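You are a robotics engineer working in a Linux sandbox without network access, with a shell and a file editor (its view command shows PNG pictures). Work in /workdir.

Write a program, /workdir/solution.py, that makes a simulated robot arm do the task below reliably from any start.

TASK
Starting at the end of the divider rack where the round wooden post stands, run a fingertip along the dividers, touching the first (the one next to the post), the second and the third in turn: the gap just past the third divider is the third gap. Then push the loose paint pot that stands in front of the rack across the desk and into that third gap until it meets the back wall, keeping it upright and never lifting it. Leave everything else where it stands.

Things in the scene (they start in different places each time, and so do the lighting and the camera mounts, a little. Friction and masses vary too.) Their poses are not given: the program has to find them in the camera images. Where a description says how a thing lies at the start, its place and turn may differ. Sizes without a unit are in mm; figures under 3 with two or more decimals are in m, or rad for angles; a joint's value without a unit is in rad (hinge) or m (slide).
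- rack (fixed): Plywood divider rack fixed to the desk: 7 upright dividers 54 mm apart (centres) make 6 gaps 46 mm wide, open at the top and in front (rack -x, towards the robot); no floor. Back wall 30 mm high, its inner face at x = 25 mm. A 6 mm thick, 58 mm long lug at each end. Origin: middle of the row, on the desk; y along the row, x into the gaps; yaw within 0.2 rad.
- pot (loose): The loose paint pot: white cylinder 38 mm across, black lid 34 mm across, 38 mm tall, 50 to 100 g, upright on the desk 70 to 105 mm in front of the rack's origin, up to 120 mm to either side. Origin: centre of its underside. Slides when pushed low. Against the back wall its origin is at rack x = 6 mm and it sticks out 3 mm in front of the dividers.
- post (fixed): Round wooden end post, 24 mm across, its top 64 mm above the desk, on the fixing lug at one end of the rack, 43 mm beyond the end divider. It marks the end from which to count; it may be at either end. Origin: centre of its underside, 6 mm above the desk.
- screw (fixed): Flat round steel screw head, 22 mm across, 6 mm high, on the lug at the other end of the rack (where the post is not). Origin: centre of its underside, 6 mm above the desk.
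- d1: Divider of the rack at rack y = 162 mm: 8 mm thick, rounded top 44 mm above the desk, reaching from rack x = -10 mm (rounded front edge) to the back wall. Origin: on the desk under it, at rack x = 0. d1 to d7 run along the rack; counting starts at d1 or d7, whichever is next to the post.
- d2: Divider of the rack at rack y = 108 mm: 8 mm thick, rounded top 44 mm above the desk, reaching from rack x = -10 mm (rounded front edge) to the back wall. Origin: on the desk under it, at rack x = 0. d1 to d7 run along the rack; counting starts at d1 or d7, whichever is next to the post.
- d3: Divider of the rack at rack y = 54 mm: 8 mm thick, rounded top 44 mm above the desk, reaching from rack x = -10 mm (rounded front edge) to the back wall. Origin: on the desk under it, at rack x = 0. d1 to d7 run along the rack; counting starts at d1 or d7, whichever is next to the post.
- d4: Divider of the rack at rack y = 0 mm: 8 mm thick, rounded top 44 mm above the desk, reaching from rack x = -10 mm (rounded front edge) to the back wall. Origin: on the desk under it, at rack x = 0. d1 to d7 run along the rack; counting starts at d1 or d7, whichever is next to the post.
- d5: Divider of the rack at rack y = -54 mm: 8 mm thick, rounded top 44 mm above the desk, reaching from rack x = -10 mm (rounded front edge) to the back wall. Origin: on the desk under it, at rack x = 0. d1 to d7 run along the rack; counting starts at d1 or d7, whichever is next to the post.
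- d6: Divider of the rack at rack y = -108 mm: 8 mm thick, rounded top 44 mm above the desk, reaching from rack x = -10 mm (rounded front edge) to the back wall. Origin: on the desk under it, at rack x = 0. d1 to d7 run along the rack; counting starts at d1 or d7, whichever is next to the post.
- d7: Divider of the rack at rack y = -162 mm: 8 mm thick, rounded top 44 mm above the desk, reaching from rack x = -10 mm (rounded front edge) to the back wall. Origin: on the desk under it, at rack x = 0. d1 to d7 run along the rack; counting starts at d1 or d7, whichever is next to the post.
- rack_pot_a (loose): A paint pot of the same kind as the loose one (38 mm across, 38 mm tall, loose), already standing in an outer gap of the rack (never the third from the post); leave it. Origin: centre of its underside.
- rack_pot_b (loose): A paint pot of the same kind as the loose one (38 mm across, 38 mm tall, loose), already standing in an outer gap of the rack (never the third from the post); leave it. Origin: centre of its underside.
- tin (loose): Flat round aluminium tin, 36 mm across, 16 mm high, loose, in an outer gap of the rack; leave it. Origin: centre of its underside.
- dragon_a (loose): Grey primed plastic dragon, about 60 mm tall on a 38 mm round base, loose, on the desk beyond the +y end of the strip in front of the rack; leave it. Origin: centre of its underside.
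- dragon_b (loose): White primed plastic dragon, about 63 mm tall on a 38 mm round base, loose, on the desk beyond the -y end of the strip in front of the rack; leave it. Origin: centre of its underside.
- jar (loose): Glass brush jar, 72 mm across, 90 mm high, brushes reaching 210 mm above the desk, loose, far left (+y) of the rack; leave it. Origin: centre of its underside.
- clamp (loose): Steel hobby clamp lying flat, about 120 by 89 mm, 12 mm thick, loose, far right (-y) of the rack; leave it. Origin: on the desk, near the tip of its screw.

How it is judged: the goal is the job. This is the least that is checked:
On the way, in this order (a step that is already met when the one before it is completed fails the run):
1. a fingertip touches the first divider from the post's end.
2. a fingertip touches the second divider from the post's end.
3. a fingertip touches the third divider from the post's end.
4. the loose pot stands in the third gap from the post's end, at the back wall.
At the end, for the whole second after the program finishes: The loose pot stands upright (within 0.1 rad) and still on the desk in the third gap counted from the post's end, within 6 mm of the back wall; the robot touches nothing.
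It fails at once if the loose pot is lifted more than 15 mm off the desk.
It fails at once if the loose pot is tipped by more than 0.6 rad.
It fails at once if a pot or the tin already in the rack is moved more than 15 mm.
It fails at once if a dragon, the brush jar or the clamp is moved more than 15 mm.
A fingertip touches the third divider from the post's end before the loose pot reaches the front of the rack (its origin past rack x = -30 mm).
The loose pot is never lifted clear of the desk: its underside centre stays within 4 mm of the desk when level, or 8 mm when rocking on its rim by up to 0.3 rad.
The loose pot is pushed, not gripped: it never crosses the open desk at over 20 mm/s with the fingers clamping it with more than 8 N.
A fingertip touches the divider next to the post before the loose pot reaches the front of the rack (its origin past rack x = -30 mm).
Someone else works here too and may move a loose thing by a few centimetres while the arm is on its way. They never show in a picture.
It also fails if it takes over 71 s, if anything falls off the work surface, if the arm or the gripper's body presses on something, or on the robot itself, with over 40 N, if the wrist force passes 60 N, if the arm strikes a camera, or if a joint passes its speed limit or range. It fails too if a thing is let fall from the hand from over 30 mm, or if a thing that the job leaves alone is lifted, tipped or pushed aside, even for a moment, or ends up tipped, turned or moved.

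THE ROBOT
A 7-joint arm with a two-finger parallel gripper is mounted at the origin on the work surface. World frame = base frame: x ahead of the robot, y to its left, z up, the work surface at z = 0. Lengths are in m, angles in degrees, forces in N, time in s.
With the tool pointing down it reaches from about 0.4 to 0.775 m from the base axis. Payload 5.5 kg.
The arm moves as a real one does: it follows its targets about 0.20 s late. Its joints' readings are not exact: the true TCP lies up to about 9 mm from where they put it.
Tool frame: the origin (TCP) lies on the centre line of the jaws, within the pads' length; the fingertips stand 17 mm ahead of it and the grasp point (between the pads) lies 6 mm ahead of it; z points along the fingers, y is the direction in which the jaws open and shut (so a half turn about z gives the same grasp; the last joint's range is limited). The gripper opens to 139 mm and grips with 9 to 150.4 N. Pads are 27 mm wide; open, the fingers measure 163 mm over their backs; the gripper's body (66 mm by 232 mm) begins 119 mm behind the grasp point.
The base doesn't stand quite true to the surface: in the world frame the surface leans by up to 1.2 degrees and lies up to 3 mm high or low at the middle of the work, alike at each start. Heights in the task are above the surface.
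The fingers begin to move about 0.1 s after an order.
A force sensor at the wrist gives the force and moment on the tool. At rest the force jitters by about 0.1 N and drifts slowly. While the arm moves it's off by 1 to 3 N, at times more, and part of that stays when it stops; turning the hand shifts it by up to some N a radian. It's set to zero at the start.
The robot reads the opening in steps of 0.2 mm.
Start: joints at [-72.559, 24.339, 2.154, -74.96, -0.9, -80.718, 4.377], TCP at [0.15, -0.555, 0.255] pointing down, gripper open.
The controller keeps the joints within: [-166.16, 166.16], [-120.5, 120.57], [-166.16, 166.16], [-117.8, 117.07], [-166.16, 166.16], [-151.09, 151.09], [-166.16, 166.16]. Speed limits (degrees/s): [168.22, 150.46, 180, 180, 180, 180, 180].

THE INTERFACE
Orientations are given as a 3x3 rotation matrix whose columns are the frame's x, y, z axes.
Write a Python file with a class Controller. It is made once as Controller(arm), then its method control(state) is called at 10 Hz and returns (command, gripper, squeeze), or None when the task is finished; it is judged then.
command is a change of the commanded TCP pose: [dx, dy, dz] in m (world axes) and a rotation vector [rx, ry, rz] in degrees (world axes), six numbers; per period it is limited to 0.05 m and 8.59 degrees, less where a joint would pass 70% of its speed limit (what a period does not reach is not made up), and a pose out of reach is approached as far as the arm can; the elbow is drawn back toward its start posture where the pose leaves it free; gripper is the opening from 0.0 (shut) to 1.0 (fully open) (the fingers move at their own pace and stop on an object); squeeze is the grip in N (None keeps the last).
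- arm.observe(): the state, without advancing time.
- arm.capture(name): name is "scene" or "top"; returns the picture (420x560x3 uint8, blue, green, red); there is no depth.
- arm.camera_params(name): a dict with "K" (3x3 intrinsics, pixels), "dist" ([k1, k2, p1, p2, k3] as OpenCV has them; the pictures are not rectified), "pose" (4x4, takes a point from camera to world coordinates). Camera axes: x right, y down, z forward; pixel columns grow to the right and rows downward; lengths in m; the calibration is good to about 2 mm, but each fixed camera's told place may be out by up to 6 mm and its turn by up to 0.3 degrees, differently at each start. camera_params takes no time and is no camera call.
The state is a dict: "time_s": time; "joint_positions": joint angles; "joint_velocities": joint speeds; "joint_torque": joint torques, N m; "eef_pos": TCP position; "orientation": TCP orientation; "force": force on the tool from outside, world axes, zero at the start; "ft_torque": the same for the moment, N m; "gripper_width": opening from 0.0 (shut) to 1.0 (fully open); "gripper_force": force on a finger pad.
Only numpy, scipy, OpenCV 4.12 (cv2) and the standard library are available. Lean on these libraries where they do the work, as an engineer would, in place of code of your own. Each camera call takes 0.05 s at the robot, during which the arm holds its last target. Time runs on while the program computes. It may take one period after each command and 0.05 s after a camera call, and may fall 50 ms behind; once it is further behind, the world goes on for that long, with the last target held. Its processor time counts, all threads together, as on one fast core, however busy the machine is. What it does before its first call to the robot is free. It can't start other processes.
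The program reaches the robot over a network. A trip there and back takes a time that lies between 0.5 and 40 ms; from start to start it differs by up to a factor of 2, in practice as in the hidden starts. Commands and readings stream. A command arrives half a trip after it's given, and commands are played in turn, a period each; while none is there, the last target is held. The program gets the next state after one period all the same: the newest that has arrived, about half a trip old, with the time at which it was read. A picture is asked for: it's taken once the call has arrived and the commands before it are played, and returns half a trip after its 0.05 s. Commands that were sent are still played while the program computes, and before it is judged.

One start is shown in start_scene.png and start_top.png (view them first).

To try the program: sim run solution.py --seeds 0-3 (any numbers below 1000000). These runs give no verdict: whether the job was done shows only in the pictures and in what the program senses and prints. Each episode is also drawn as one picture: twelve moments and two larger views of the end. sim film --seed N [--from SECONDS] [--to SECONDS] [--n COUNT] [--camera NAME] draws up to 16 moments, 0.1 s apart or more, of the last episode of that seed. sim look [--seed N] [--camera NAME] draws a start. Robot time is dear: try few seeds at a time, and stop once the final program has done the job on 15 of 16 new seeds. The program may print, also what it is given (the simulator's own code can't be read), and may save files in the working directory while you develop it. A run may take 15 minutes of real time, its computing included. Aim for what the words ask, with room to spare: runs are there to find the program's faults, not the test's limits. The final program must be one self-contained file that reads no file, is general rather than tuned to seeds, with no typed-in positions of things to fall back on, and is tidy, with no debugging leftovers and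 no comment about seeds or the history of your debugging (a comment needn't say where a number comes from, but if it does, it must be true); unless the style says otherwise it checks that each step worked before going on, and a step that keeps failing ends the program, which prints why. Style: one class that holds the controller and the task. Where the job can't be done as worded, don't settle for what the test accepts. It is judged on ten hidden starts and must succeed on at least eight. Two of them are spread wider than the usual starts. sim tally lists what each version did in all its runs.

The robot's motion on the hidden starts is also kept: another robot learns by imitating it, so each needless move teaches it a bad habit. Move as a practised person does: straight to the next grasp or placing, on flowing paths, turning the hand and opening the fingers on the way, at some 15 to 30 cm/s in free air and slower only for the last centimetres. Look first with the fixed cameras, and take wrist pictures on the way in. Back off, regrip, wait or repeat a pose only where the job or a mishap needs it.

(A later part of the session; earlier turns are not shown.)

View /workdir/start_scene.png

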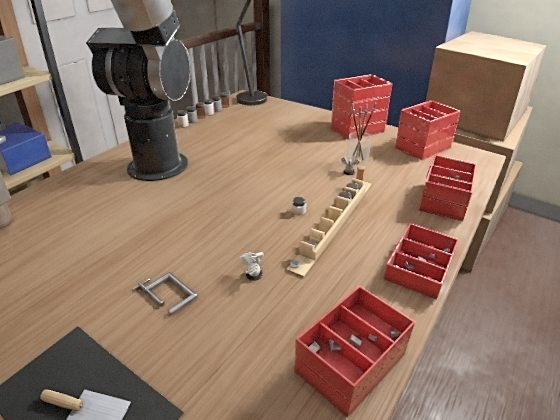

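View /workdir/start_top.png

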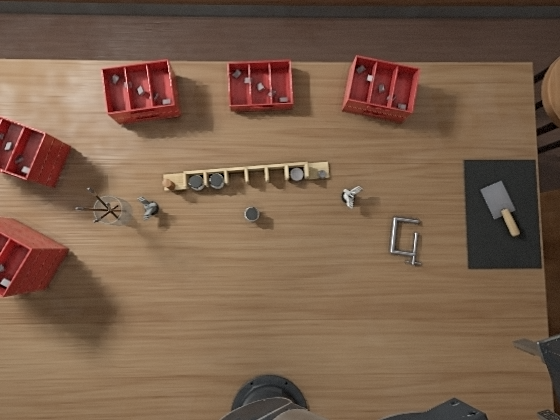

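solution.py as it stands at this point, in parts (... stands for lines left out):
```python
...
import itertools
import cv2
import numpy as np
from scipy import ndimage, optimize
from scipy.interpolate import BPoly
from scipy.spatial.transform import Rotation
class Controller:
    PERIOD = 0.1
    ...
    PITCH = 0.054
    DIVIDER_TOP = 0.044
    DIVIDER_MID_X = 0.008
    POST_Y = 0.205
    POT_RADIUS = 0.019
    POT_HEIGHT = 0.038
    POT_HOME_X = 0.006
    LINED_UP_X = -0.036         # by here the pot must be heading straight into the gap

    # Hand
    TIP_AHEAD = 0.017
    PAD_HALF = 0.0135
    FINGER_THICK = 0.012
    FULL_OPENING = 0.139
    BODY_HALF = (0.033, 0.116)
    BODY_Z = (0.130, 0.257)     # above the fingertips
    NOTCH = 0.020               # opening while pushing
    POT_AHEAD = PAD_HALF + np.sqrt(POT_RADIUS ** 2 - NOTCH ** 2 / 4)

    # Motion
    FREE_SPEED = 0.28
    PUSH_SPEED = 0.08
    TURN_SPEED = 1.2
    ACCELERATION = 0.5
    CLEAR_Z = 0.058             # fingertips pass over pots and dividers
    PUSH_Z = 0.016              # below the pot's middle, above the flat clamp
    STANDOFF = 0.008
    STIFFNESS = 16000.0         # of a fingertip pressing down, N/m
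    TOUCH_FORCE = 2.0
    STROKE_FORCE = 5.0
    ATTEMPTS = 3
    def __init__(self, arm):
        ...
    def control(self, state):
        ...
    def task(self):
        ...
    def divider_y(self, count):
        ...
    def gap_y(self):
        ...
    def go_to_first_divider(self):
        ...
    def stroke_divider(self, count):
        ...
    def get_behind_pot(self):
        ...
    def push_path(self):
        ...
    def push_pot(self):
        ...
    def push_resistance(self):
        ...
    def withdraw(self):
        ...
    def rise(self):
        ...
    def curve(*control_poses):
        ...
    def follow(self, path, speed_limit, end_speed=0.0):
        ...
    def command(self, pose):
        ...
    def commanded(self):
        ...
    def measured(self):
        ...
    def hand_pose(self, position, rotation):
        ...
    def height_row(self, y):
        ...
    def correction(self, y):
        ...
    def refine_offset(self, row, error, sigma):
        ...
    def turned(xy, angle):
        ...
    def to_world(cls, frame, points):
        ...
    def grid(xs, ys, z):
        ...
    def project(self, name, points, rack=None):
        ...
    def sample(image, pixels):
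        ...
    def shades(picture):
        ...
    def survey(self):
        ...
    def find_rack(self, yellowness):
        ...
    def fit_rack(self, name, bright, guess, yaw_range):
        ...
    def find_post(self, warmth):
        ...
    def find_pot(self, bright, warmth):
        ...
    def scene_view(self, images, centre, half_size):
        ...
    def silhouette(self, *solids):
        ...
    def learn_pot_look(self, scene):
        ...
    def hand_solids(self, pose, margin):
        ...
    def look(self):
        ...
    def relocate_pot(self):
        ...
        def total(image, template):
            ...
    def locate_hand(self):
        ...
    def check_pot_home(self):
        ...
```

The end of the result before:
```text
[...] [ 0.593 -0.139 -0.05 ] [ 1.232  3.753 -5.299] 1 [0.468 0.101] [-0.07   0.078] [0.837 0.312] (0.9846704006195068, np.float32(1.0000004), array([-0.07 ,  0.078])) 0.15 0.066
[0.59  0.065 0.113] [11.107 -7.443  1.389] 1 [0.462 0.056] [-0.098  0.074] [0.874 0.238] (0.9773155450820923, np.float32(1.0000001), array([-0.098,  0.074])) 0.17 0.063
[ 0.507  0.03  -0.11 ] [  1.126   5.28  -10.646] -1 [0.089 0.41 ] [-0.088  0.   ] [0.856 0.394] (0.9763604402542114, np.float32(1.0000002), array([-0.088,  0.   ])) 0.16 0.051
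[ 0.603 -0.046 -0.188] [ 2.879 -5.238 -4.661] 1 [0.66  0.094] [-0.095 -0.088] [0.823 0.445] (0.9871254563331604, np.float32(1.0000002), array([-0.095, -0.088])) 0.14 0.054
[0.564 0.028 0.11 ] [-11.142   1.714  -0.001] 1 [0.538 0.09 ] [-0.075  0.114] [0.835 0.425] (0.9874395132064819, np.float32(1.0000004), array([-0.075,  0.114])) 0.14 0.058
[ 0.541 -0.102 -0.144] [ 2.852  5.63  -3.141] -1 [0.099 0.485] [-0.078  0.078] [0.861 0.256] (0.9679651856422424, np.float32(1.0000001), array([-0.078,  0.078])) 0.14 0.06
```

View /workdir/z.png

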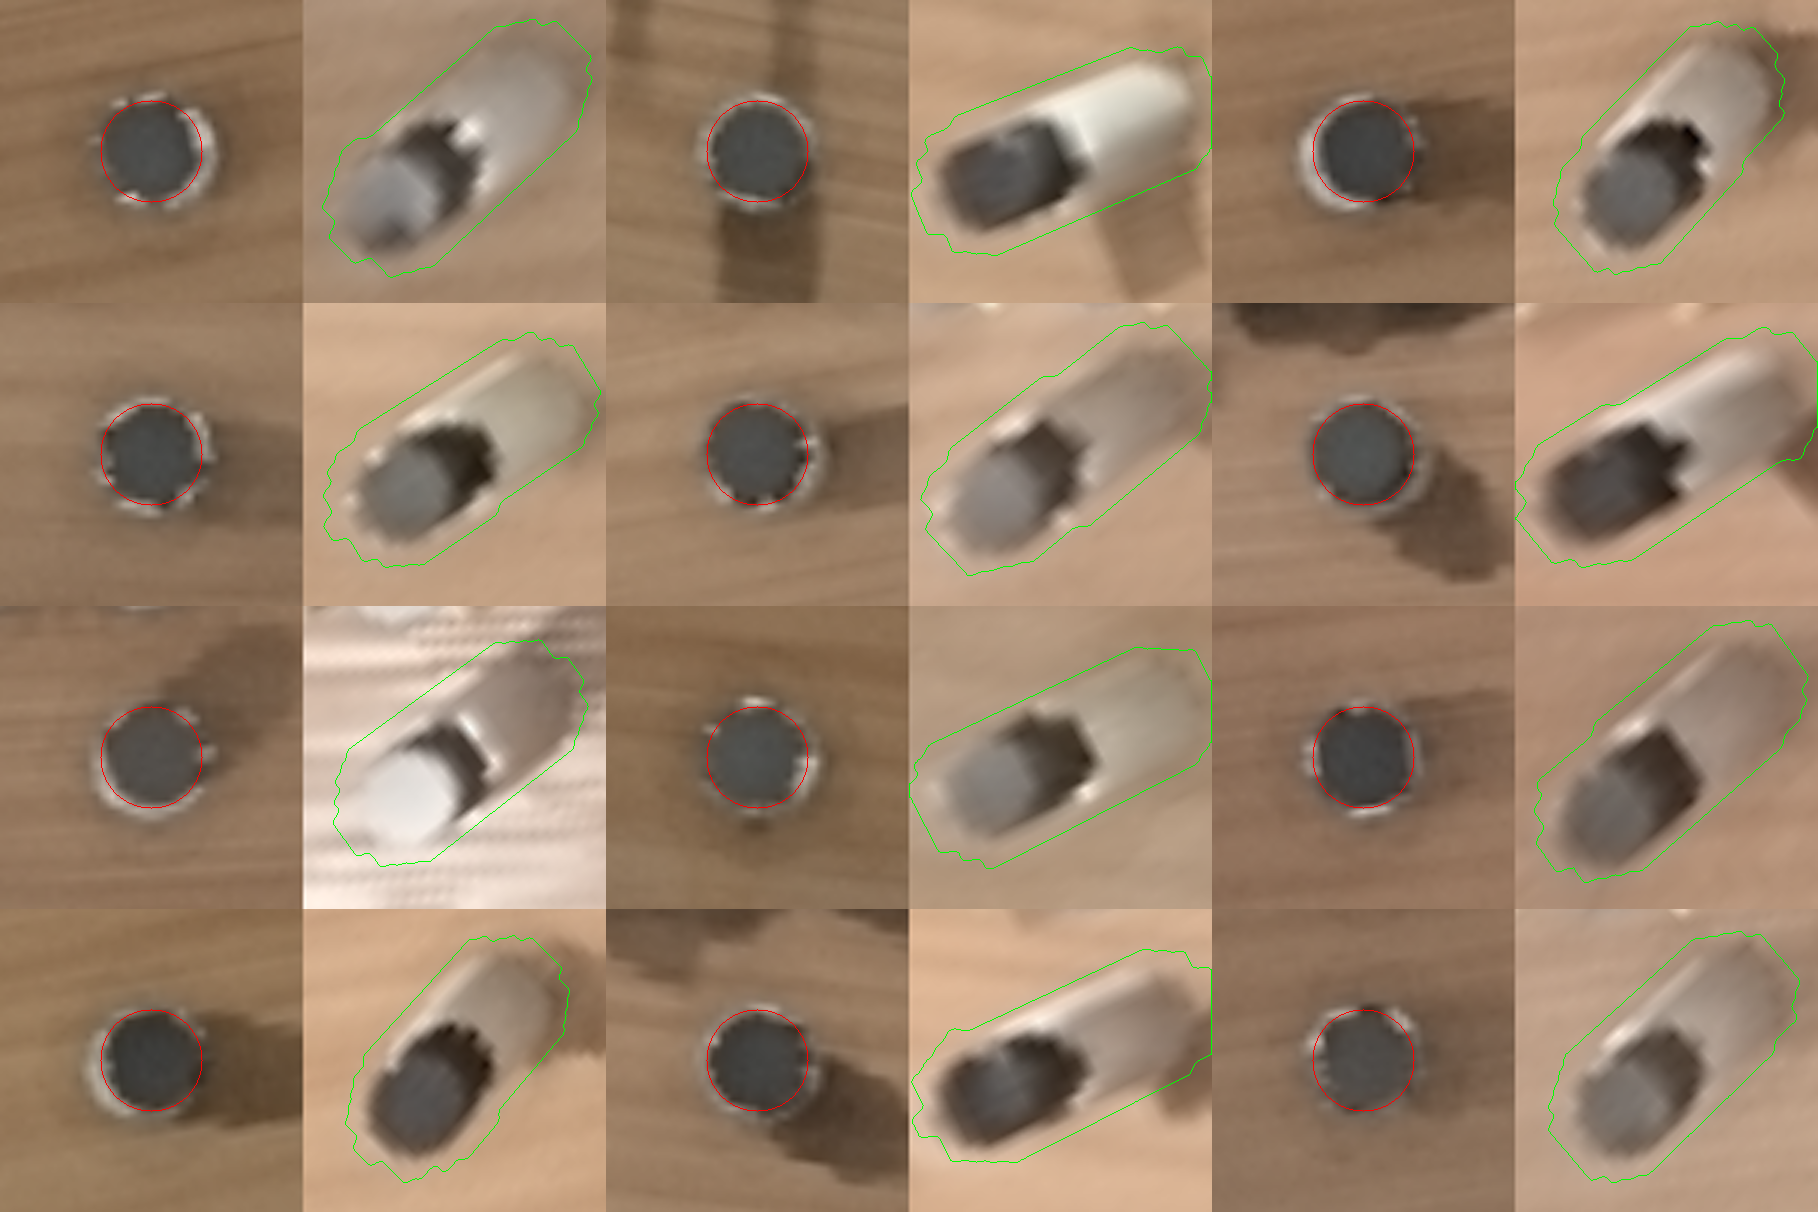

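```bash
cd /workdir; mkdir -p logs; cat > devtail.py <<'E'

import pickle, time
Base=Controller
class Spy:
    def __init__(s,arm,c): s.arm=arm; s.c=c
    def camera_params(s,n): return s.arm.camera_params(n)
    def observe(s): return s.arm.observe()
    def capture(s,n):
        im=s.arm.capture(n); s.c.pics.append((n,im,s.c.state,s.arm.observe(),s.c.offset.copy(),s.c.tag)); return im
class Controller(Base):
    def __init__(s,arm):
        s.pics=[]; s.log=[]; s.notes=[]; s.tag='start'; np.set_printoptions(suppress=True,linewidth=200,precision=2)
        Base.__init__(s,Spy(arm,s))
    def note(s,*a):
        s.notes.append(a); print(round(s.state['time_s'],2),*a)
    def control(s,st):
        c=Base.control(s,st)
        if s.rack is not None and s.side: s.log.append((s.tag,st,s.commanded(),s.measured(),s.offset.copy()))
        if c is None:
            pickle.dump(dict(cam=s.cameras,pics=s.pics,log=s.log,notes=s.notes,seen=s.seen_rack,rack=s.rack,side=s.side,look=s.pot_look),open(f'logs/r{time.time_ns()}.pkl','wb'))
        return c
    def survey(s):
        Base.survey(s); s.note('survey',s.rack*1e3,s.side,s.pot*1e3)
    def locate_hand(s):
        Base.locate_hand(s); s.note('hand',s.offset*1e3,[(round(float(e[1]),2),round(float(e[2]),2)) for e in getattr(s,'edges',[])])
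    def relocate_pot(s,*a,**k):
        r=Base.relocate_pot(s,*a,**k); m=getattr(s,'match',None); s.note('pot',r,s.pot*1e3,m and (round(m[0],2),round(float(m[1]),2),m[2]*1e3)); return r
    def stroke_divider(s,k):
        s.tag=f'd{k}'; s.edge=np.nan; o=s.offset[1]
        yield from Base.stroke_divider(s,k); s.note('stroke',k,s.offset*1e3,round(s.edge*1e3,1),round((s.edge-o*-s.side)*1e3,1))
    def get_behind_pot(s):
        if TRUTH and s.tag=='d2': yield from s.truth()
        s.tag='behind'; yield from Base.get_behind_pot(s)
    def push_pot(s):
        s.tag='push'; s.short=np.nan; r=yield from Base.push_pot(s); s.note('push',r,round(s.short*1e3,1)); s.tag='back'; return r
    def check_pot_home(s):
        r=Base.check_pot_home(s); s.note('home',r,getattr(s,'home',None)); return r
    def feel(s,d):
        d=np.array(d,float); p=s.commanded(); f=lambda:-np.r_[s.turned(s.state['force'][:2],-s.rack[2]),s.state['force'][2]]@d
        for i in range(2): yield s.command(p)
        f0=f()
        for i in range(40):
            p[:3]+=d*.0005; yield s.command(p)
            if f()-f0>2: break
        return s.measured()[:3]
    def goto(s,x,y,z,v=.1):
        c=s.commanded(); s.speed=0; yield from s.follow(s.curve(c,[x,y,z,c[3]]),v)
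    def truth(s):
        s.tag='truth'; g=s.gap_y
        yield from s.goto(.004,g,.048); yield from s.goto(.004,g+.003,.022)
        a=yield from s.feel([0,1,0]); yield from s.goto(.004,a[1]-.016,.022)
        b=yield from s.feel([0,-1,0]); yield from s.goto(.006,(a[1]+b[1])/2,.022)
        c=yield from s.feel([1,0,0]); yield from s.goto(.002,(a[1]+b[1])/2,.007)
        d=yield from s.feel([0,0,-1]); yield from s.goto(.002,(a[1]+b[1])/2,.06)
        err=np.array([.013-c[0],g-(a[1]+b[1])/2,-d[2]])
        s.note('truth',err*1e3,(s.offset[:3]+err)*1e3,round((a[1]-b[1])*1e3,1))
E
cat > dev.sh <<'E'
(cat solution.py; echo "TRUTH=${2:-0}"; cat devtail.py) > dev.py; sim run dev.py --seeds $1
E
sed -i 's/BODY_Z = (0.130, 0.257)/BODY_Z = (0.134, 0.257)/' solution.py
cat > show.py <<'E'
import pickle,glob,sys,numpy as np
np.set_printoptions(suppress=True,linewidth=200,precision=1)
d=pickle.load(open(sorted(glob.glob('logs/r*.pkl'))[int(sys.argv[1])],'rb'))
for tag,st,c,m,o in d['log']:
    if len(sys.argv)>2 and tag not in sys.argv[2:]: continue
    k=[1e3,1e3,1e3,57.3]; a=-d['rack'][2]; f=st['force']; f=np.array([f[0]*np.cos(a)-f[1]*np.sin(a),f[0]*np.sin(a)+f[1]*np.cos(a),f[2]])
    print(tag,round(st['time_s'],2),c*k,m*k,f,round(st['gripper_force'],1))
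E
sh dev.sh 0 1; python3 show.py -1 start d0 d1 d2 behind push back
```

```text
seed 0: ran (27.73 s, 0.07 s of it while the program computed)
  peaks (forces smoothed over 0.04 s; joint_speed as a share of its limit): {'wrist_N': 48.11, 'joint_speed': 0.35}
  printed:
    0.0 survey [ 604.48   42.41 -198.47] -1 [-104.   54.]
    3.79 hand [2.07 5.7  5.   0.  ] [(-2.5, 0.13), (3.0, 0.11), (-4.25, 0.15)]
    5.59 stroke 0 [-1.76 10.48 -3.48  0.  ] nan nan
    7.79 stroke 1 [-2.58 11.5  -3.48  0.67] 13.0 2.5
    10.19 stroke 2 [-2.37 11.24 -3.55  4.6 ] 15.2 3.7
    19.89 truth [ 0.71 -1.15 -0.1 ] [-1.66 10.09 -3.65] 19.1
    19.97 pot True [-104.   54.] (0.88, 0.56, array([-104.,   54.]))
    21.15 pot True [-104.   54.] (0.95, 1.0, array([-104.,   54.]))
    25.45 push None -1.1
    26.43 home None 0.045735832
    Done: the pot stands in the third gap, at the back wall.
seed 0 drawn, picture: /workdir/pics/film_14_0.png
1 run
start 0.0 [-323.9 -673.   238.2  -63.7] [-327.4 -674.8  238.2  -63.5] [0. 0. 0.] 0.0
start 0.31 [-318.7 -670.3  238.2  -64. ] [-327.3 -674.8  238.3  -63.5] [ 0.1 -0.1 -0.1] 0.0
start 0.41 [-308.5 -664.6  238.1  -64.6] [-326.9 -674.6  238.3  -63.6] [-0.9 -0.5  0.2] 0.0
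start 0.51 [-294.3 -655.9  237.9  -65.4] [-324.3 -673.3  238.6  -63.8] [-0.9 -0.3 -0.1] 0.0
start 0.61 [-276.7 -643.8  237.4  -66.5] [-318.8 -670.5  238.6  -64.2] [-1.6 -0.5  0.1] 0.0
start 0.71 [-256.2 -627.9  236.6  -67.8] [-309.1 -665.1  238.4  -64.7] [-1.8 -1.1  0.2] 0.0
start 0.81 [-235.7 -609.9  235.3  -69.1] [-295.6 -656.8  238.1  -65.5] [-1.7 -1.2 -0.2] 0.0
start 0.91 [-216.2 -590.9  233.8  -70.4] [-278.9 -645.4  237.5  -66.5] [-0.7 -1.3 -0.9] 0.0
start 1.01 [-197.7 -570.9  231.9  -71.7] [-259.5 -630.7  236.7  -67.7] [ 0.3 -0.  -0.5] 0.0
start 1.11 [-180.2 -550.   229.7  -72.9] [-239.3 -613.5  235.6  -68.9] [ 0.2  0.2 -0.2] 0.0
start 1.21 [-163.6 -528.5  227.1  -74.2] [-219.7 -594.8  234.2  -70.1] [ 1.   1.1 -0.4] 0.0
start 1.31 [-147.8 -506.5  224.2  -75.4] [-201.  -575.1  232.5  -71.4] [-1.5 -0.  -0.6] 0.0
start 1.41 [-132.8 -483.9  221.   -76.6] [-183.3 -554.5  230.4  -72.6] [-0.1  0.8 -0.6] 0.0
start 1.51 [-118.5 -460.9  217.3  -77.7] [-166.4 -533.1  227.9  -73.9] [ 1.   0.4 -0.5] 0.0
start 1.61 [-105.  -437.6  213.3  -78.8] [-150.4 -511.2  225.2  -75.1] [0.1 1.3 0.8] 0.0
start 1.71 [ -92.1 -413.9  208.8  -79.9] [-135.2 -488.7  222.1  -76.3] [ 1.   0.4 -0.2] 0.0
start 1.81 [ -79.8 -390.1  203.8  -81. ] [-120.8 -465.8  218.5  -77.4] [-0.1  0.4 -0.8] 0.0
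start 1.91 [ -68.1 -366.   198.3  -82.1] [-107.  -442.5  214.7  -78.6] [ 1.  -0.4  0.1] 0.0
start 2.01 [ -57.  -341.8  192.2  -83.1] [ -93.8 -419.1  211.   -79.7] [ 1.1 -0.5  0.2] 0.0
start 2.11 [ -46.5 -317.6  185.4  -84.1] [ -81.3 -395.4  206.8  -80.8] [0.4 0.2 0.5] 0.0
start 2.21 [ -36.5 -293.3  177.7  -85.1] [ -69.5 -371.4  201.5  -81.8] [-1.1 -0.6  0.2] 0.0
start 2.31 [ -27.2 -269.2  169.1  -86.1] [ -58.2 -347.2  195.4  -82.9] [0.1 0.8 1.3] 0.0
start 2.41 [ -18.4 -245.3  159.1  -87. ] [ -47.6 -323.   188.7  -83.9] [ 1.3  0.1 -0.2] 0.0
start 2.51 [ -10.3 -222.   147.4  -87.9] [ -37.5 -298.8  181.2  -84.9] [-0.2 -1.1 -0.8] 0.0
start 2.61 [  -3.1 -199.8  133.3  -88.7] [ -28.  -274.6  172.7  -85.8] [ 0.5 -0.5 -0.3] 0.0
start 2.71 [   2.4 -181.9  117.8  -89.3] [ -19.1 -250.7  162.9  -86.7] [ 0.3  0.8 -0.6] 0.0
start 2.81 [   5.8 -170.2  102.6  -89.7] [ -10.8 -227.4  151.5  -87.6] [ 1.1  0.2 -0. ] 0.0
start 2.91 [   7.4 -164.3   89.2  -89.9] [  -3.6 -205.4  137.9  -88.3] [ 1.5 -0.1 -0.1] 0.0
start 3.01 [   7.9 -162.3   79.4  -90. ] [   1.9 -186.5  122.9  -88.9] [-0.1 -0.7  0.2] 0.0
start 3.11 [   8. -162.   74.  -90.] [   5.3 -172.9  107.8  -89.2] [ 1.6  2.6 -0.4] 0.0
start 3.21 [   8.  -162.    71.6  -90. ] [   6.9 -166.2   94.1  -89.6] [ 0.6  0.2 -0.8] 0.0
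start 3.31 [   8.  -162.    69.2  -90. ] [   7.3 -164.2   83.5  -89.8] [ 1.2 -0.2 -1.3] 0.0
start 3.41 [   8.  -162.    66.8  -90. ] [   7.6 -164.    77.1  -90. ] [ 0.  -0.5 -0.5] 0.0
start 3.51 [   8.  -162.    64.4  -90. ] [   8.1 -163.8   73.6  -90. ] [ 0.7  0.2 -0.6] 0.0
start 3.61 [   8. -162.   62.  -90.] [   8.5 -163.4   71.1  -90.1] [ 0.4  0.  -0.8] 0.0
d0 3.71 [   9.5 -158.    62.3  -90. ] [  10.5 -157.1   71.1  -90.1] [ 0.6 -0.4 -0.2] 0.0
d0 3.89 [   8.5 -160.6   55.2  -90. ] [  10.1 -156.9   68.7  -90. ] [ 0.6 -0.  -0.5] 0.0
d0 3.99 [   8.  -162.    51.4  -90. ] [  10.3 -157.1   66.6  -90. ] [0.4 0.6 0.6] 0.0
d0 4.09 [   8.  -162.    50.9  -90. ] [  10.  -158.2   62.8  -90. ] [ 0.9 -0.1  0.4] 0.0
d0 4.19 [   8.  -162.    50.4  -90. ] [   8.8 -159.7   57.2  -89.9] [ 0.9 -0.5 -0.3] 0.0
d0 4.29 [   8.  -162.    49.9  -90. ] [   7.8 -161.    53.   -90. ] [ 0.2 -0.2 -0.7] 0.1
d0 4.39 [   4.2 -155.2   43.7  -90. ] [   4.1 -156.3   44.   -90. ] [-8.   9.4 45.7] 23.0
d0 4.49 [   4.2 -153.2   43.7  -90. ] [   4.1 -156.3   44.   -90. ] [-10.5  10.1  45.4] 22.9
d0 4.59 [   4.2 -151.2   43.7  -90. ] [   4.1 -156.3   44.1  -90. ] [-6.6  6.8 36.5] 18.4
d0 4.69 [   4.2 -149.2   43.9  -90. ] [   4.  -156.2   44.2  -90. ] [-2.5 -0.6 20.5] 10.3
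d0 4.79 [   4.2 -147.2   44.   -90. ] [   4.  -156.1   44.3  -90.1] [ 0.4 -7.6 12.3] 6.3
d0 4.89 [   4.2 -145.2   44.1  -90. ] [   4.  -155.8   44.3  -90.1] [  1.1 -10.4   9.3] 4.8
d0 4.99 [   4.2 -143.2   44.1  -90. ] [   4.  -154.4   44.4  -90.1] [ 0.6 -9.4  8.6] 4.3
d0 5.09 [   4.2 -141.2   44.2  -90. ] [   4.1 -152.1   44.4  -90.1] [ 0.2 -8.6  7.4] 4.0
d0 5.19 [   4.2 -139.2   44.2  -90. ] [   4.2 -149.8   44.4  -90.1] [ 0.3 -8.4  7.1] 3.6
d0 5.29 [   4.2 -137.2   44.2  -90. ] [   3.9 -145.8   44.   -90.1] [ 0.8 -0.2 -0.3] 0.0
d0 5.39 [   4.2 -135.2   44.2  -90. ] [   4.1 -142.3   43.8  -90. ] [ 0.3  0.4 -0.3] 0.0
d0 5.49 [   4.2 -133.2   44.2  -90. ] [   4.3 -140.    44.   -90. ] [ 0.6 -0.3  0.1] 0.0
d1 5.59 [   4.7 -130.5   45.8  -90. ] [   4.2 -137.9   44.2  -90. ] [ 0.1 -0.1 -0. ] 0.0
d1 5.69 [   6.  -123.9   46.3  -90. ] [   4.3 -135.9   44.4  -90. ] [ 0.6 -0.3  0.1] 0.0
d1 5.79 [   7.3 -117.3   46.2  -90. ] [   4.3 -133.8   44.7  -90. ] [ 0.7 -0.7  0. ] 0.0
d1 5.89 [   8.  -114.    46.1  -90. ] [   5.  -130.5   45.8  -90. ] [ 0.6 -1.3  0.3] 0.0
d1 5.99 [   8.  -112.5   45.8  -90. ] [   6.3 -125.3   46.5  -90.1] [1.  0.4 0.3] 0.0
d1 6.09 [   8.  -111.    45.5  -90. ] [   7.2 -119.7   46.4  -90. ] [ 0.8  0.6 -0.3] 0.0
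d1 6.19 [   8.  -109.5   45.2  -90. ] [   7.6 -115.7   46.   -90. ] [ 0.6 -0.1 -0.1] 0.0
d1 6.29 [   8.  -108.    44.9  -90. ] [   7.8 -113.2   45.7  -90. ] [ 0.3 -0.5  0. ] 0.0
d1 6.39 [   8.  -106.5   44.6  -90. ] [   7.9 -111.4   45.6  -90. ] [ 0.7 -0.2 -0. ] 0.0
d1 6.49 [   8.  -105.    44.3  -90. ] [   7.8 -110.2   45.5  -90. ] [ 0.3 -0.2 -0.3] 0.0
d1 6.59 [   8. -105.   44.  -90.] [   7.7 -108.8   45.2  -90. ] [ 0.4 -0.2 -0.3] 0.0
d1 6.69 [   8.  -105.    43.7  -90. ] [   7.5 -107.3   44.9  -90. ] [1.  0.2 0.1] 0.0
d1 6.79 [   8.  -105.    43.4  -90. ] [   7.5 -106.1   44.6  -90. ] [ 0.4 -0.  -0.3] 0.0
d1 6.89 [   8.  -105.    43.1  -90. ] [   7.8 -105.6   44.3  -90. ] [ 0.5 -0.   0.3] 0.0
d1 6.99 [   8.  -103.    43.7  -90. ] [   7.9 -105.5   44.   -90. ] [-0.2  0.3  3.3] 1.7
d1 7.09 [   8.  -101.    43.7  -90. ] [   7.9 -105.5   44.   -90. ] [-2.1  0.6  7.8] 4.0
d1 7.19 [  8.  -99.   43.7 -90. ] [   7.8 -105.4   44.   -90. ] [-2.1 -2.6  6.3] 3.1
d1 7.29 [  8.  -97.   43.6 -90. ] [   8.  -104.8   44.1  -90.1] [-0.1 -2.5  1.6] 1.0
d1 7.39 [  8.  -95.   43.6 -90. ] [   8.2 -102.5   44.   -90. ] [ 0.2 -3.   3.4] 1.4
d1 7.49 [  8.  -93.   43.6 -90. ] [   8.4 -100.3   44.   -90. ] [ 0.5 -3.7  3.8] 1.8
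d1 7.59 [  8.  -91.   43.6 -90. ] [  8.5 -98.3  44.1 -90. ] [ 0.5 -4.5  4.1] 2.2
d1 7.69 [  8.  -89.   43.6 -90. ] [  8.6 -96.3  44.  -90. ] [ 0.3 -5.   5.1] 2.5
d2 7.79 [  7.3 -85.   45.1 -90. ] [  7.7 -92.6  43.9 -90. ] [0.7 0.2 0.3] 0.2
d2 7.89 [  7.5 -78.1  45.7 -90. ] [  7.6 -89.9  43.6 -90. ] [1.  0.2 0.1] 0.0
d2 7.99 [  7.7 -70.4  45.8 -90. ] [  7.3 -87.6  43.9 -90. ] [ 0.1 -0.8 -0.2] 0.0
d2 8.09 [  7.9 -63.5  45.6 -90. ] [  7.3 -84.2  44.7 -90. ] [ 0.4 -0.3  0.2] 0.0
d2 8.19 [  8.  -60.   45.5 -90. ] [  7.7 -78.7  45.7 -90.1] [0.4 0.1 0.3] 0.0
d2 8.29 [  8.  -58.5  45.2 -90. ] [  8.  -72.3  46.1 -90.1] [ 1.1 -0.2 -0.1] 0.0
d2 8.39 [  8.  -57.   44.9 -90. ] [  8.  -65.8  45.9 -90. ] [0.5 0.2 0.4] 0.0
d2 8.49 [  8.  -55.5  44.6 -90. ] [  7.9 -61.5  45.6 -90. ] [0.6 0.4 0. ] 0.0
d2 8.59 [  8.  -54.   44.3 -90. ] [  8.  -59.3  45.4 -90. ] [ 0.6 -0.  -0.4] 0.0
d2 8.69 [  8.  -52.5  44.  -90. ] [  8.  -57.8  45.2 -90. ] [ 0.4 -0.3 -0.1] 0.0
d2 8.79 [  8.  -51.   43.7 -90. ] [  8.  -56.3  45.  -90. ] [ 0.9 -0.1 -0.1] 0.0
d2 8.89 [  8.  -51.   43.4 -90. ] [  7.9 -54.7  44.7 -90. ] [ 0.4 -0.3 -0. ] 0.0
d2 8.99 [  8.  -51.   43.1 -90. ] [  7.8 -53.1  44.3 -90. ] [ 0.5 -0.5  0.4] 0.0
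d2 9.09 [  8.  -51.   42.8 -90. ] [  7.6 -51.8  44.  -89.9] [ 0.2 -0.1  0. ] 0.0
d2 9.19 [  8.  -51.   42.5 -90. ] [  7.6 -51.5  43.7 -89.9] [ 0.3 -0.4  0.2] 0.1
d2 9.29 [  8.  -49.   43.7 -90. ] [  7.6 -51.5  43.9 -90. ] [-2.   0.6  6.9] 3.5
d2 9.39 [  8.  -47.   43.7 -90. ] [  7.6 -51.6  43.9 -90. ] [-3.2  0.9 10.2] 5.1
d2 9.49 [  8.  -45.   43.7 -90. ] [  7.6 -51.5  43.9 -90. ] [-4.2 -3.2  8.3] 4.2
d2 9.59 [  8.  -43.   43.7 -90. ] [  7.8 -50.9  44.  -90.1] [-0.4 -4.1  3.5] 1.7
d2 9.69 [  8.  -41.   43.7 -90. ] [  8.2 -48.9  44.1 -90.1] [ 0.8 -0.7  0.3] 0.2
d2 9.79 [  8.  -39.   43.7 -90. ] [  8.5 -46.7  44.1 -90. ] [ 0.1 -2.7  2.4] 1.3
d2 9.89 [  8.  -37.   43.7 -90. ] [  8.7 -44.7  44.1 -90. ] [-0.1 -3.   2.5] 1.3
d2 9.99 [  8.  -35.   43.7 -90. ] [  8.7 -42.5  44.  -90. ] [ 0.4 -2.6  2.4] 1.3
d2 10.09 [  8.  -33.   43.7 -90. ] [  8.6 -40.3  44.  -90. ] [ 1.  -3.2  3.2] 1.5
behind 19.89 [  1.6 -25.5  62.4 -89.9] [  2.5 -25.9  54.7 -90. ] [-0.  -0.6  0.2] 0.0
behind 20.07 [ -2.5 -21.8  67.2 -89. ] [  2.6 -26.   58.5 -90. ] [0.9 0.  0.1] 0.0
behind 20.17 [-11.1 -13.9  71.  -87. ] [  1.9 -26.1  59.9 -90. ] [ 0.8 -0.3 -0.1] 0.0
behind 20.27 [-23.7  -2.5  73.5 -84.1] [  0.8 -25.8  62.  -89.8] [ 1.4 -1.1 -0.4] 0.0
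behind 20.37 [-40.1  12.4  74.5 -80.3] [ -2.7 -22.7  65.8 -88.9] [ 1.4 -1.7  0.3] 0.0
behind 20.47 [-59.8  30.3  73.8 -75.7] [-11.5 -15.4  69.7 -87. ] [ 0.5 -1.4  0.3] 0.0
behind 20.57 [-79.8  48.5  71.2 -71.1] [-23.3  -3.8  72.8 -84.2] [ 1.4 -0.7  0.1] 0.0
behind 20.67 [-96.7  63.8  67.4 -67.2] [-38.6  10.9  74.4 -80.6] [ 1.4 -0.6 -0.8] 0.0
behind 20.77 [-109.7   75.6   62.7  -64.1] [-56.6  27.9  74.3 -76.4] [-0.8 -0.3 -0.8] 0.0
behind 20.87 [-118.5   83.6   56.8  -62.1] [-75.1  45.4  72.8 -72.1] [ 0.3  0.3 -0.1] 0.0
behind 20.97 [-121.8   86.6   50.   -61.3] [-91.9  60.9  69.8 -68.2] [ 0.3 -0.2 -0.7] 0.0
push 21.07 [-121.8   86.6   41.8  -61.3] [-113.1   80.2   60.5  -63.3] [-0.3  0.4  0.5] 0.0
push 21.25 [-121.8   86.5   32.   -61.3] [-118.5   84.5   55.1  -62. ] [-0.2  0.6 -0.1] 0.0
push 21.35 [-121.5   86.    23.9  -61.3] [-120.2   86.4   50.2  -61.5] [-0.4  0.5  0.9] 0.0
push 21.45 [-120.8   84.7   17.9  -61.3] [-120.2   85.9   43.1  -61.4] [-0.1 -0.2  0.5] 0.0
push 21.55 [-119.3   82.    16.   -61.3] [-120.8   85.3   34.   -61.4] [-1.2  0.5  0.1] 0.0
push 21.65 [-116.6   77.1   16.   -61.3] [-121.4   84.7   25.5  -61.4] [-0.6  1.1 -0.5] 0.0
push 21.75 [-112.9   70.2   16.   -61.3] [-121.1   83.5   19.7  -61.3] [-0.4  1.3 -0.7] 0.0
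push 21.85 [-109.1   63.4   16.   -61.3] [-119.8   81.5   17.2  -61.2] [0.1 1.  0.8] 0.3
push 21.95 [-105.4   56.6   16.   -61.3] [-117.7   77.2   16.5  -61.2] [-0.7  1.1  0.1] 0.1
push 22.05 [-101.7   49.8   16.   -61.3] [-113.9   71.    16.6  -61.3] [-0.5  0.3  0.1] 0.1
push 22.15 [-98.   43.   16.  -61.3] [-109.5   64.3   16.6  -61.3] [-0.3  0.4 -0.5] 0.1
push 22.25 [-94.2  36.1  16.  -61.3] [-105.3   57.6   16.4  -61.4] [-0.8  0.1  0.4] 0.1
push 22.35 [-90.5  29.3  16.  -61.3] [-101.6   50.8   16.3  -61.4] [-0.7  1.  -0. ] 0.2
push 22.45 [-86.8  22.5  16.  -61.3] [-98.1  43.9  16.3 -61.4] [-0.4  0.8  0.3] 0.2
push 22.55 [-85.4  16.4  16.  -57.9] [-94.5  37.1  16.3 -61.4] [-0.5  0.1 -0.3] 0.2
push 22.65 [-85.5  10.9  16.  -51.6] [-91.   30.3  16.2 -61.3] [-0.8  0.2  0.7] 0.2
push 22.75 [-85.    5.5  16.  -45.2] [-88.   23.4  16.  -60.3] [-1.1  0.3  0.3] 0.2
push 22.85 [-83.9   0.1  16.  -38.9] [-86.3  16.8  15.4 -57.2] [ 0.8  0.8 -0.4] 0.1
push 22.95 [-82.2  -5.1  16.  -32.6] [-86.5  10.9  14.8 -52.2] [-1.7  0.7 -0. ] 0.1
push 23.05 [-80.  -10.1  16.  -26.3] [-85.6   5.4  15.1 -46.4] [-1.7 -0.5  0.8] 0.1
push 23.15 [-77.2 -14.8  16.  -20. ] [-84.4   0.   15.4 -40.3] [-1.2  0.6  0.1] 0.1
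push 23.25 [-73.9 -19.2  16.  -13.6] [-82.8  -5.3  15.5 -34.1] [-1.1 -0.2  0.1] 0.1
push 23.35 [-70.1 -23.1  16.   -7.3] [-80.6 -10.2  15.5 -27.8] [-1.1  0.2 -0.2] 0.1
push 23.45 [-66.3 -26.5  16.   -1.4] [-77.6 -14.9  15.4 -21.5] [-2.  -0.4  0.1] 0.1
push 23.55 [-62.8 -27.2  16.    0. ] [-73.9 -19.1  15.4 -15.2] [-0.4  0.2 -0.1] 0.1
push 23.65 [-58.9 -27.2  16.    0. ] [-71.1 -23.3  15.3  -9. ] [-2.3 -1.  -0.7] 0.1
push 23.75 [-55.  -27.2  16.    0. ] [-67.2 -26.6  16.1  -4.3] [-2.  -0.6  0.1] 0.1
push 23.85 [-51.1 -27.2  16.    0. ] [-63.  -28.2  16.7  -1.9] [-1.1 -1.4  0.3] 0.1
push 23.95 [-47.2 -27.2  16.    0. ] [-59.1 -28.2  16.5  -0.8] [-0.9 -0.4  0. ] 0.1
push 24.05 [-43.3 -27.2  16.    0. ] [-55.4 -28.5  16.2  -0.3] [-2.  -0.5 -0.2] 0.2
push 24.15 [-39.5 -27.2  16.    0. ] [-51.7 -28.2  16.   -0.1] [-1.8 -0.6  0.6] 0.2
push 24.25 [-35.6 -27.2  16.    0. ] [-47.9 -27.7  16.1  -0. ] [-1.1 -0.4  0.3] 0.1
push 24.35 [-31.7 -27.2  16.    0. ] [-44.  -27.6  16.2  -0. ] [-1.5 -0.8  0.2] 0.1
push 24.45 [-28.7 -27.2  16.    0. ] [-40.1 -27.5  16.2   0. ] [-2.  -1.2 -0. ] 0.1
push 24.55 [-27.7 -27.2  16.    0. ] [-36.2 -27.5  16.2   0. ] [-1.4 -0.6 -0.1] 0.1
push 24.65 [-26.7 -27.2  16.    0. ] [-32.6 -27.6  16.1  -0. ] [-1.9 -0.7  0.2] 0.1
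push 24.75 [-25.7 -27.2  16.    0. ] [-29.9 -27.6  16.   -0. ] [-1.9 -0.9  0.1] 0.2
push 24.85 [-24.7 -27.2  16.    0. ] [-28.3 -27.6  16.   -0. ] [-1.5 -0.8 -0.2] 0.1
push 24.95 [-23.7 -27.2  16.    0. ] [-27.  -27.6  16.3  -0. ] [-1.5 -0.7 -0.4] 0.1
push 25.05 [-22.7 -27.2  16.    0. ] [-25.8 -27.5  16.4   0. ] [-1.3 -0.8 -0.3] 0.1
push 25.15 [-21.7 -27.2  16.    0. ] [-24.8 -27.5  16.4   0. ] [-1.6 -0.9 -0.2] 0.1
push 25.25 [-20.7 -27.2  16.    0. ] [-23.8 -27.5  16.3  -0. ] [-1.3 -1.1  0.1] 0.1
push 25.35 [-19.7 -27.2  16.    0. ] [-22.9 -27.6  16.3   0. ] [-2.4 -0.8  0.5] 0.4
back 25.45 [-24.7 -27.6  16.2  -0. ] [-22.6 -27.6  16.1  -0. ] [-5.9 -0.4  3.3] 2.0
back 25.55 [-31.  -27.6  17.4  -0. ] [-22.4 -27.6  16.    0. ] [-9.6 -0.3  6.8] 3.8
back 25.65 [-40.2 -27.6  22.8  -0. ] [-22.6 -27.7  15.9  -0. ] [-3.1  0.4  3.9] 1.6
back 25.75 [-48.7 -27.6  33.5  -0. ] [-25.1 -28.1  15.3  -0. ] [-0.8 -0.7  0.3] 0.0
back 25.85 [-54.6 -27.6  46.   -0. ] [-32.  -28.5  16.9  -0. ] [-0.8 -1.2 -0.9] 0.0
back 25.95 [-58.7 -27.6  59.1  -0. ] [-39.1 -28.1  23.   -0. ] [-0.6 -0.5 -0.7] 0.0
back 26.05 [-61.  -27.6  69.6  -0. ] [-46.  -27.7  33.5   0. ] [-2.1 -1.5 -0.4] 0.0
back 26.15 [-62.2 -27.6  75.9  -0. ] [-51.5 -27.6  46.1   0. ] [-1.  -1.2 -0.3] 0.0
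back 26.25 [-62.6 -27.6  78.   -0. ] [-56.2 -27.7  57.9   0. ] [-1.8 -1.2  0.7] 0.0
back 26.35 [-62.6 -27.6  78.   -0. ] [-60.6 -28.   72.5  -0. ] [-1.4 -1.3  0.5] 0.0
```

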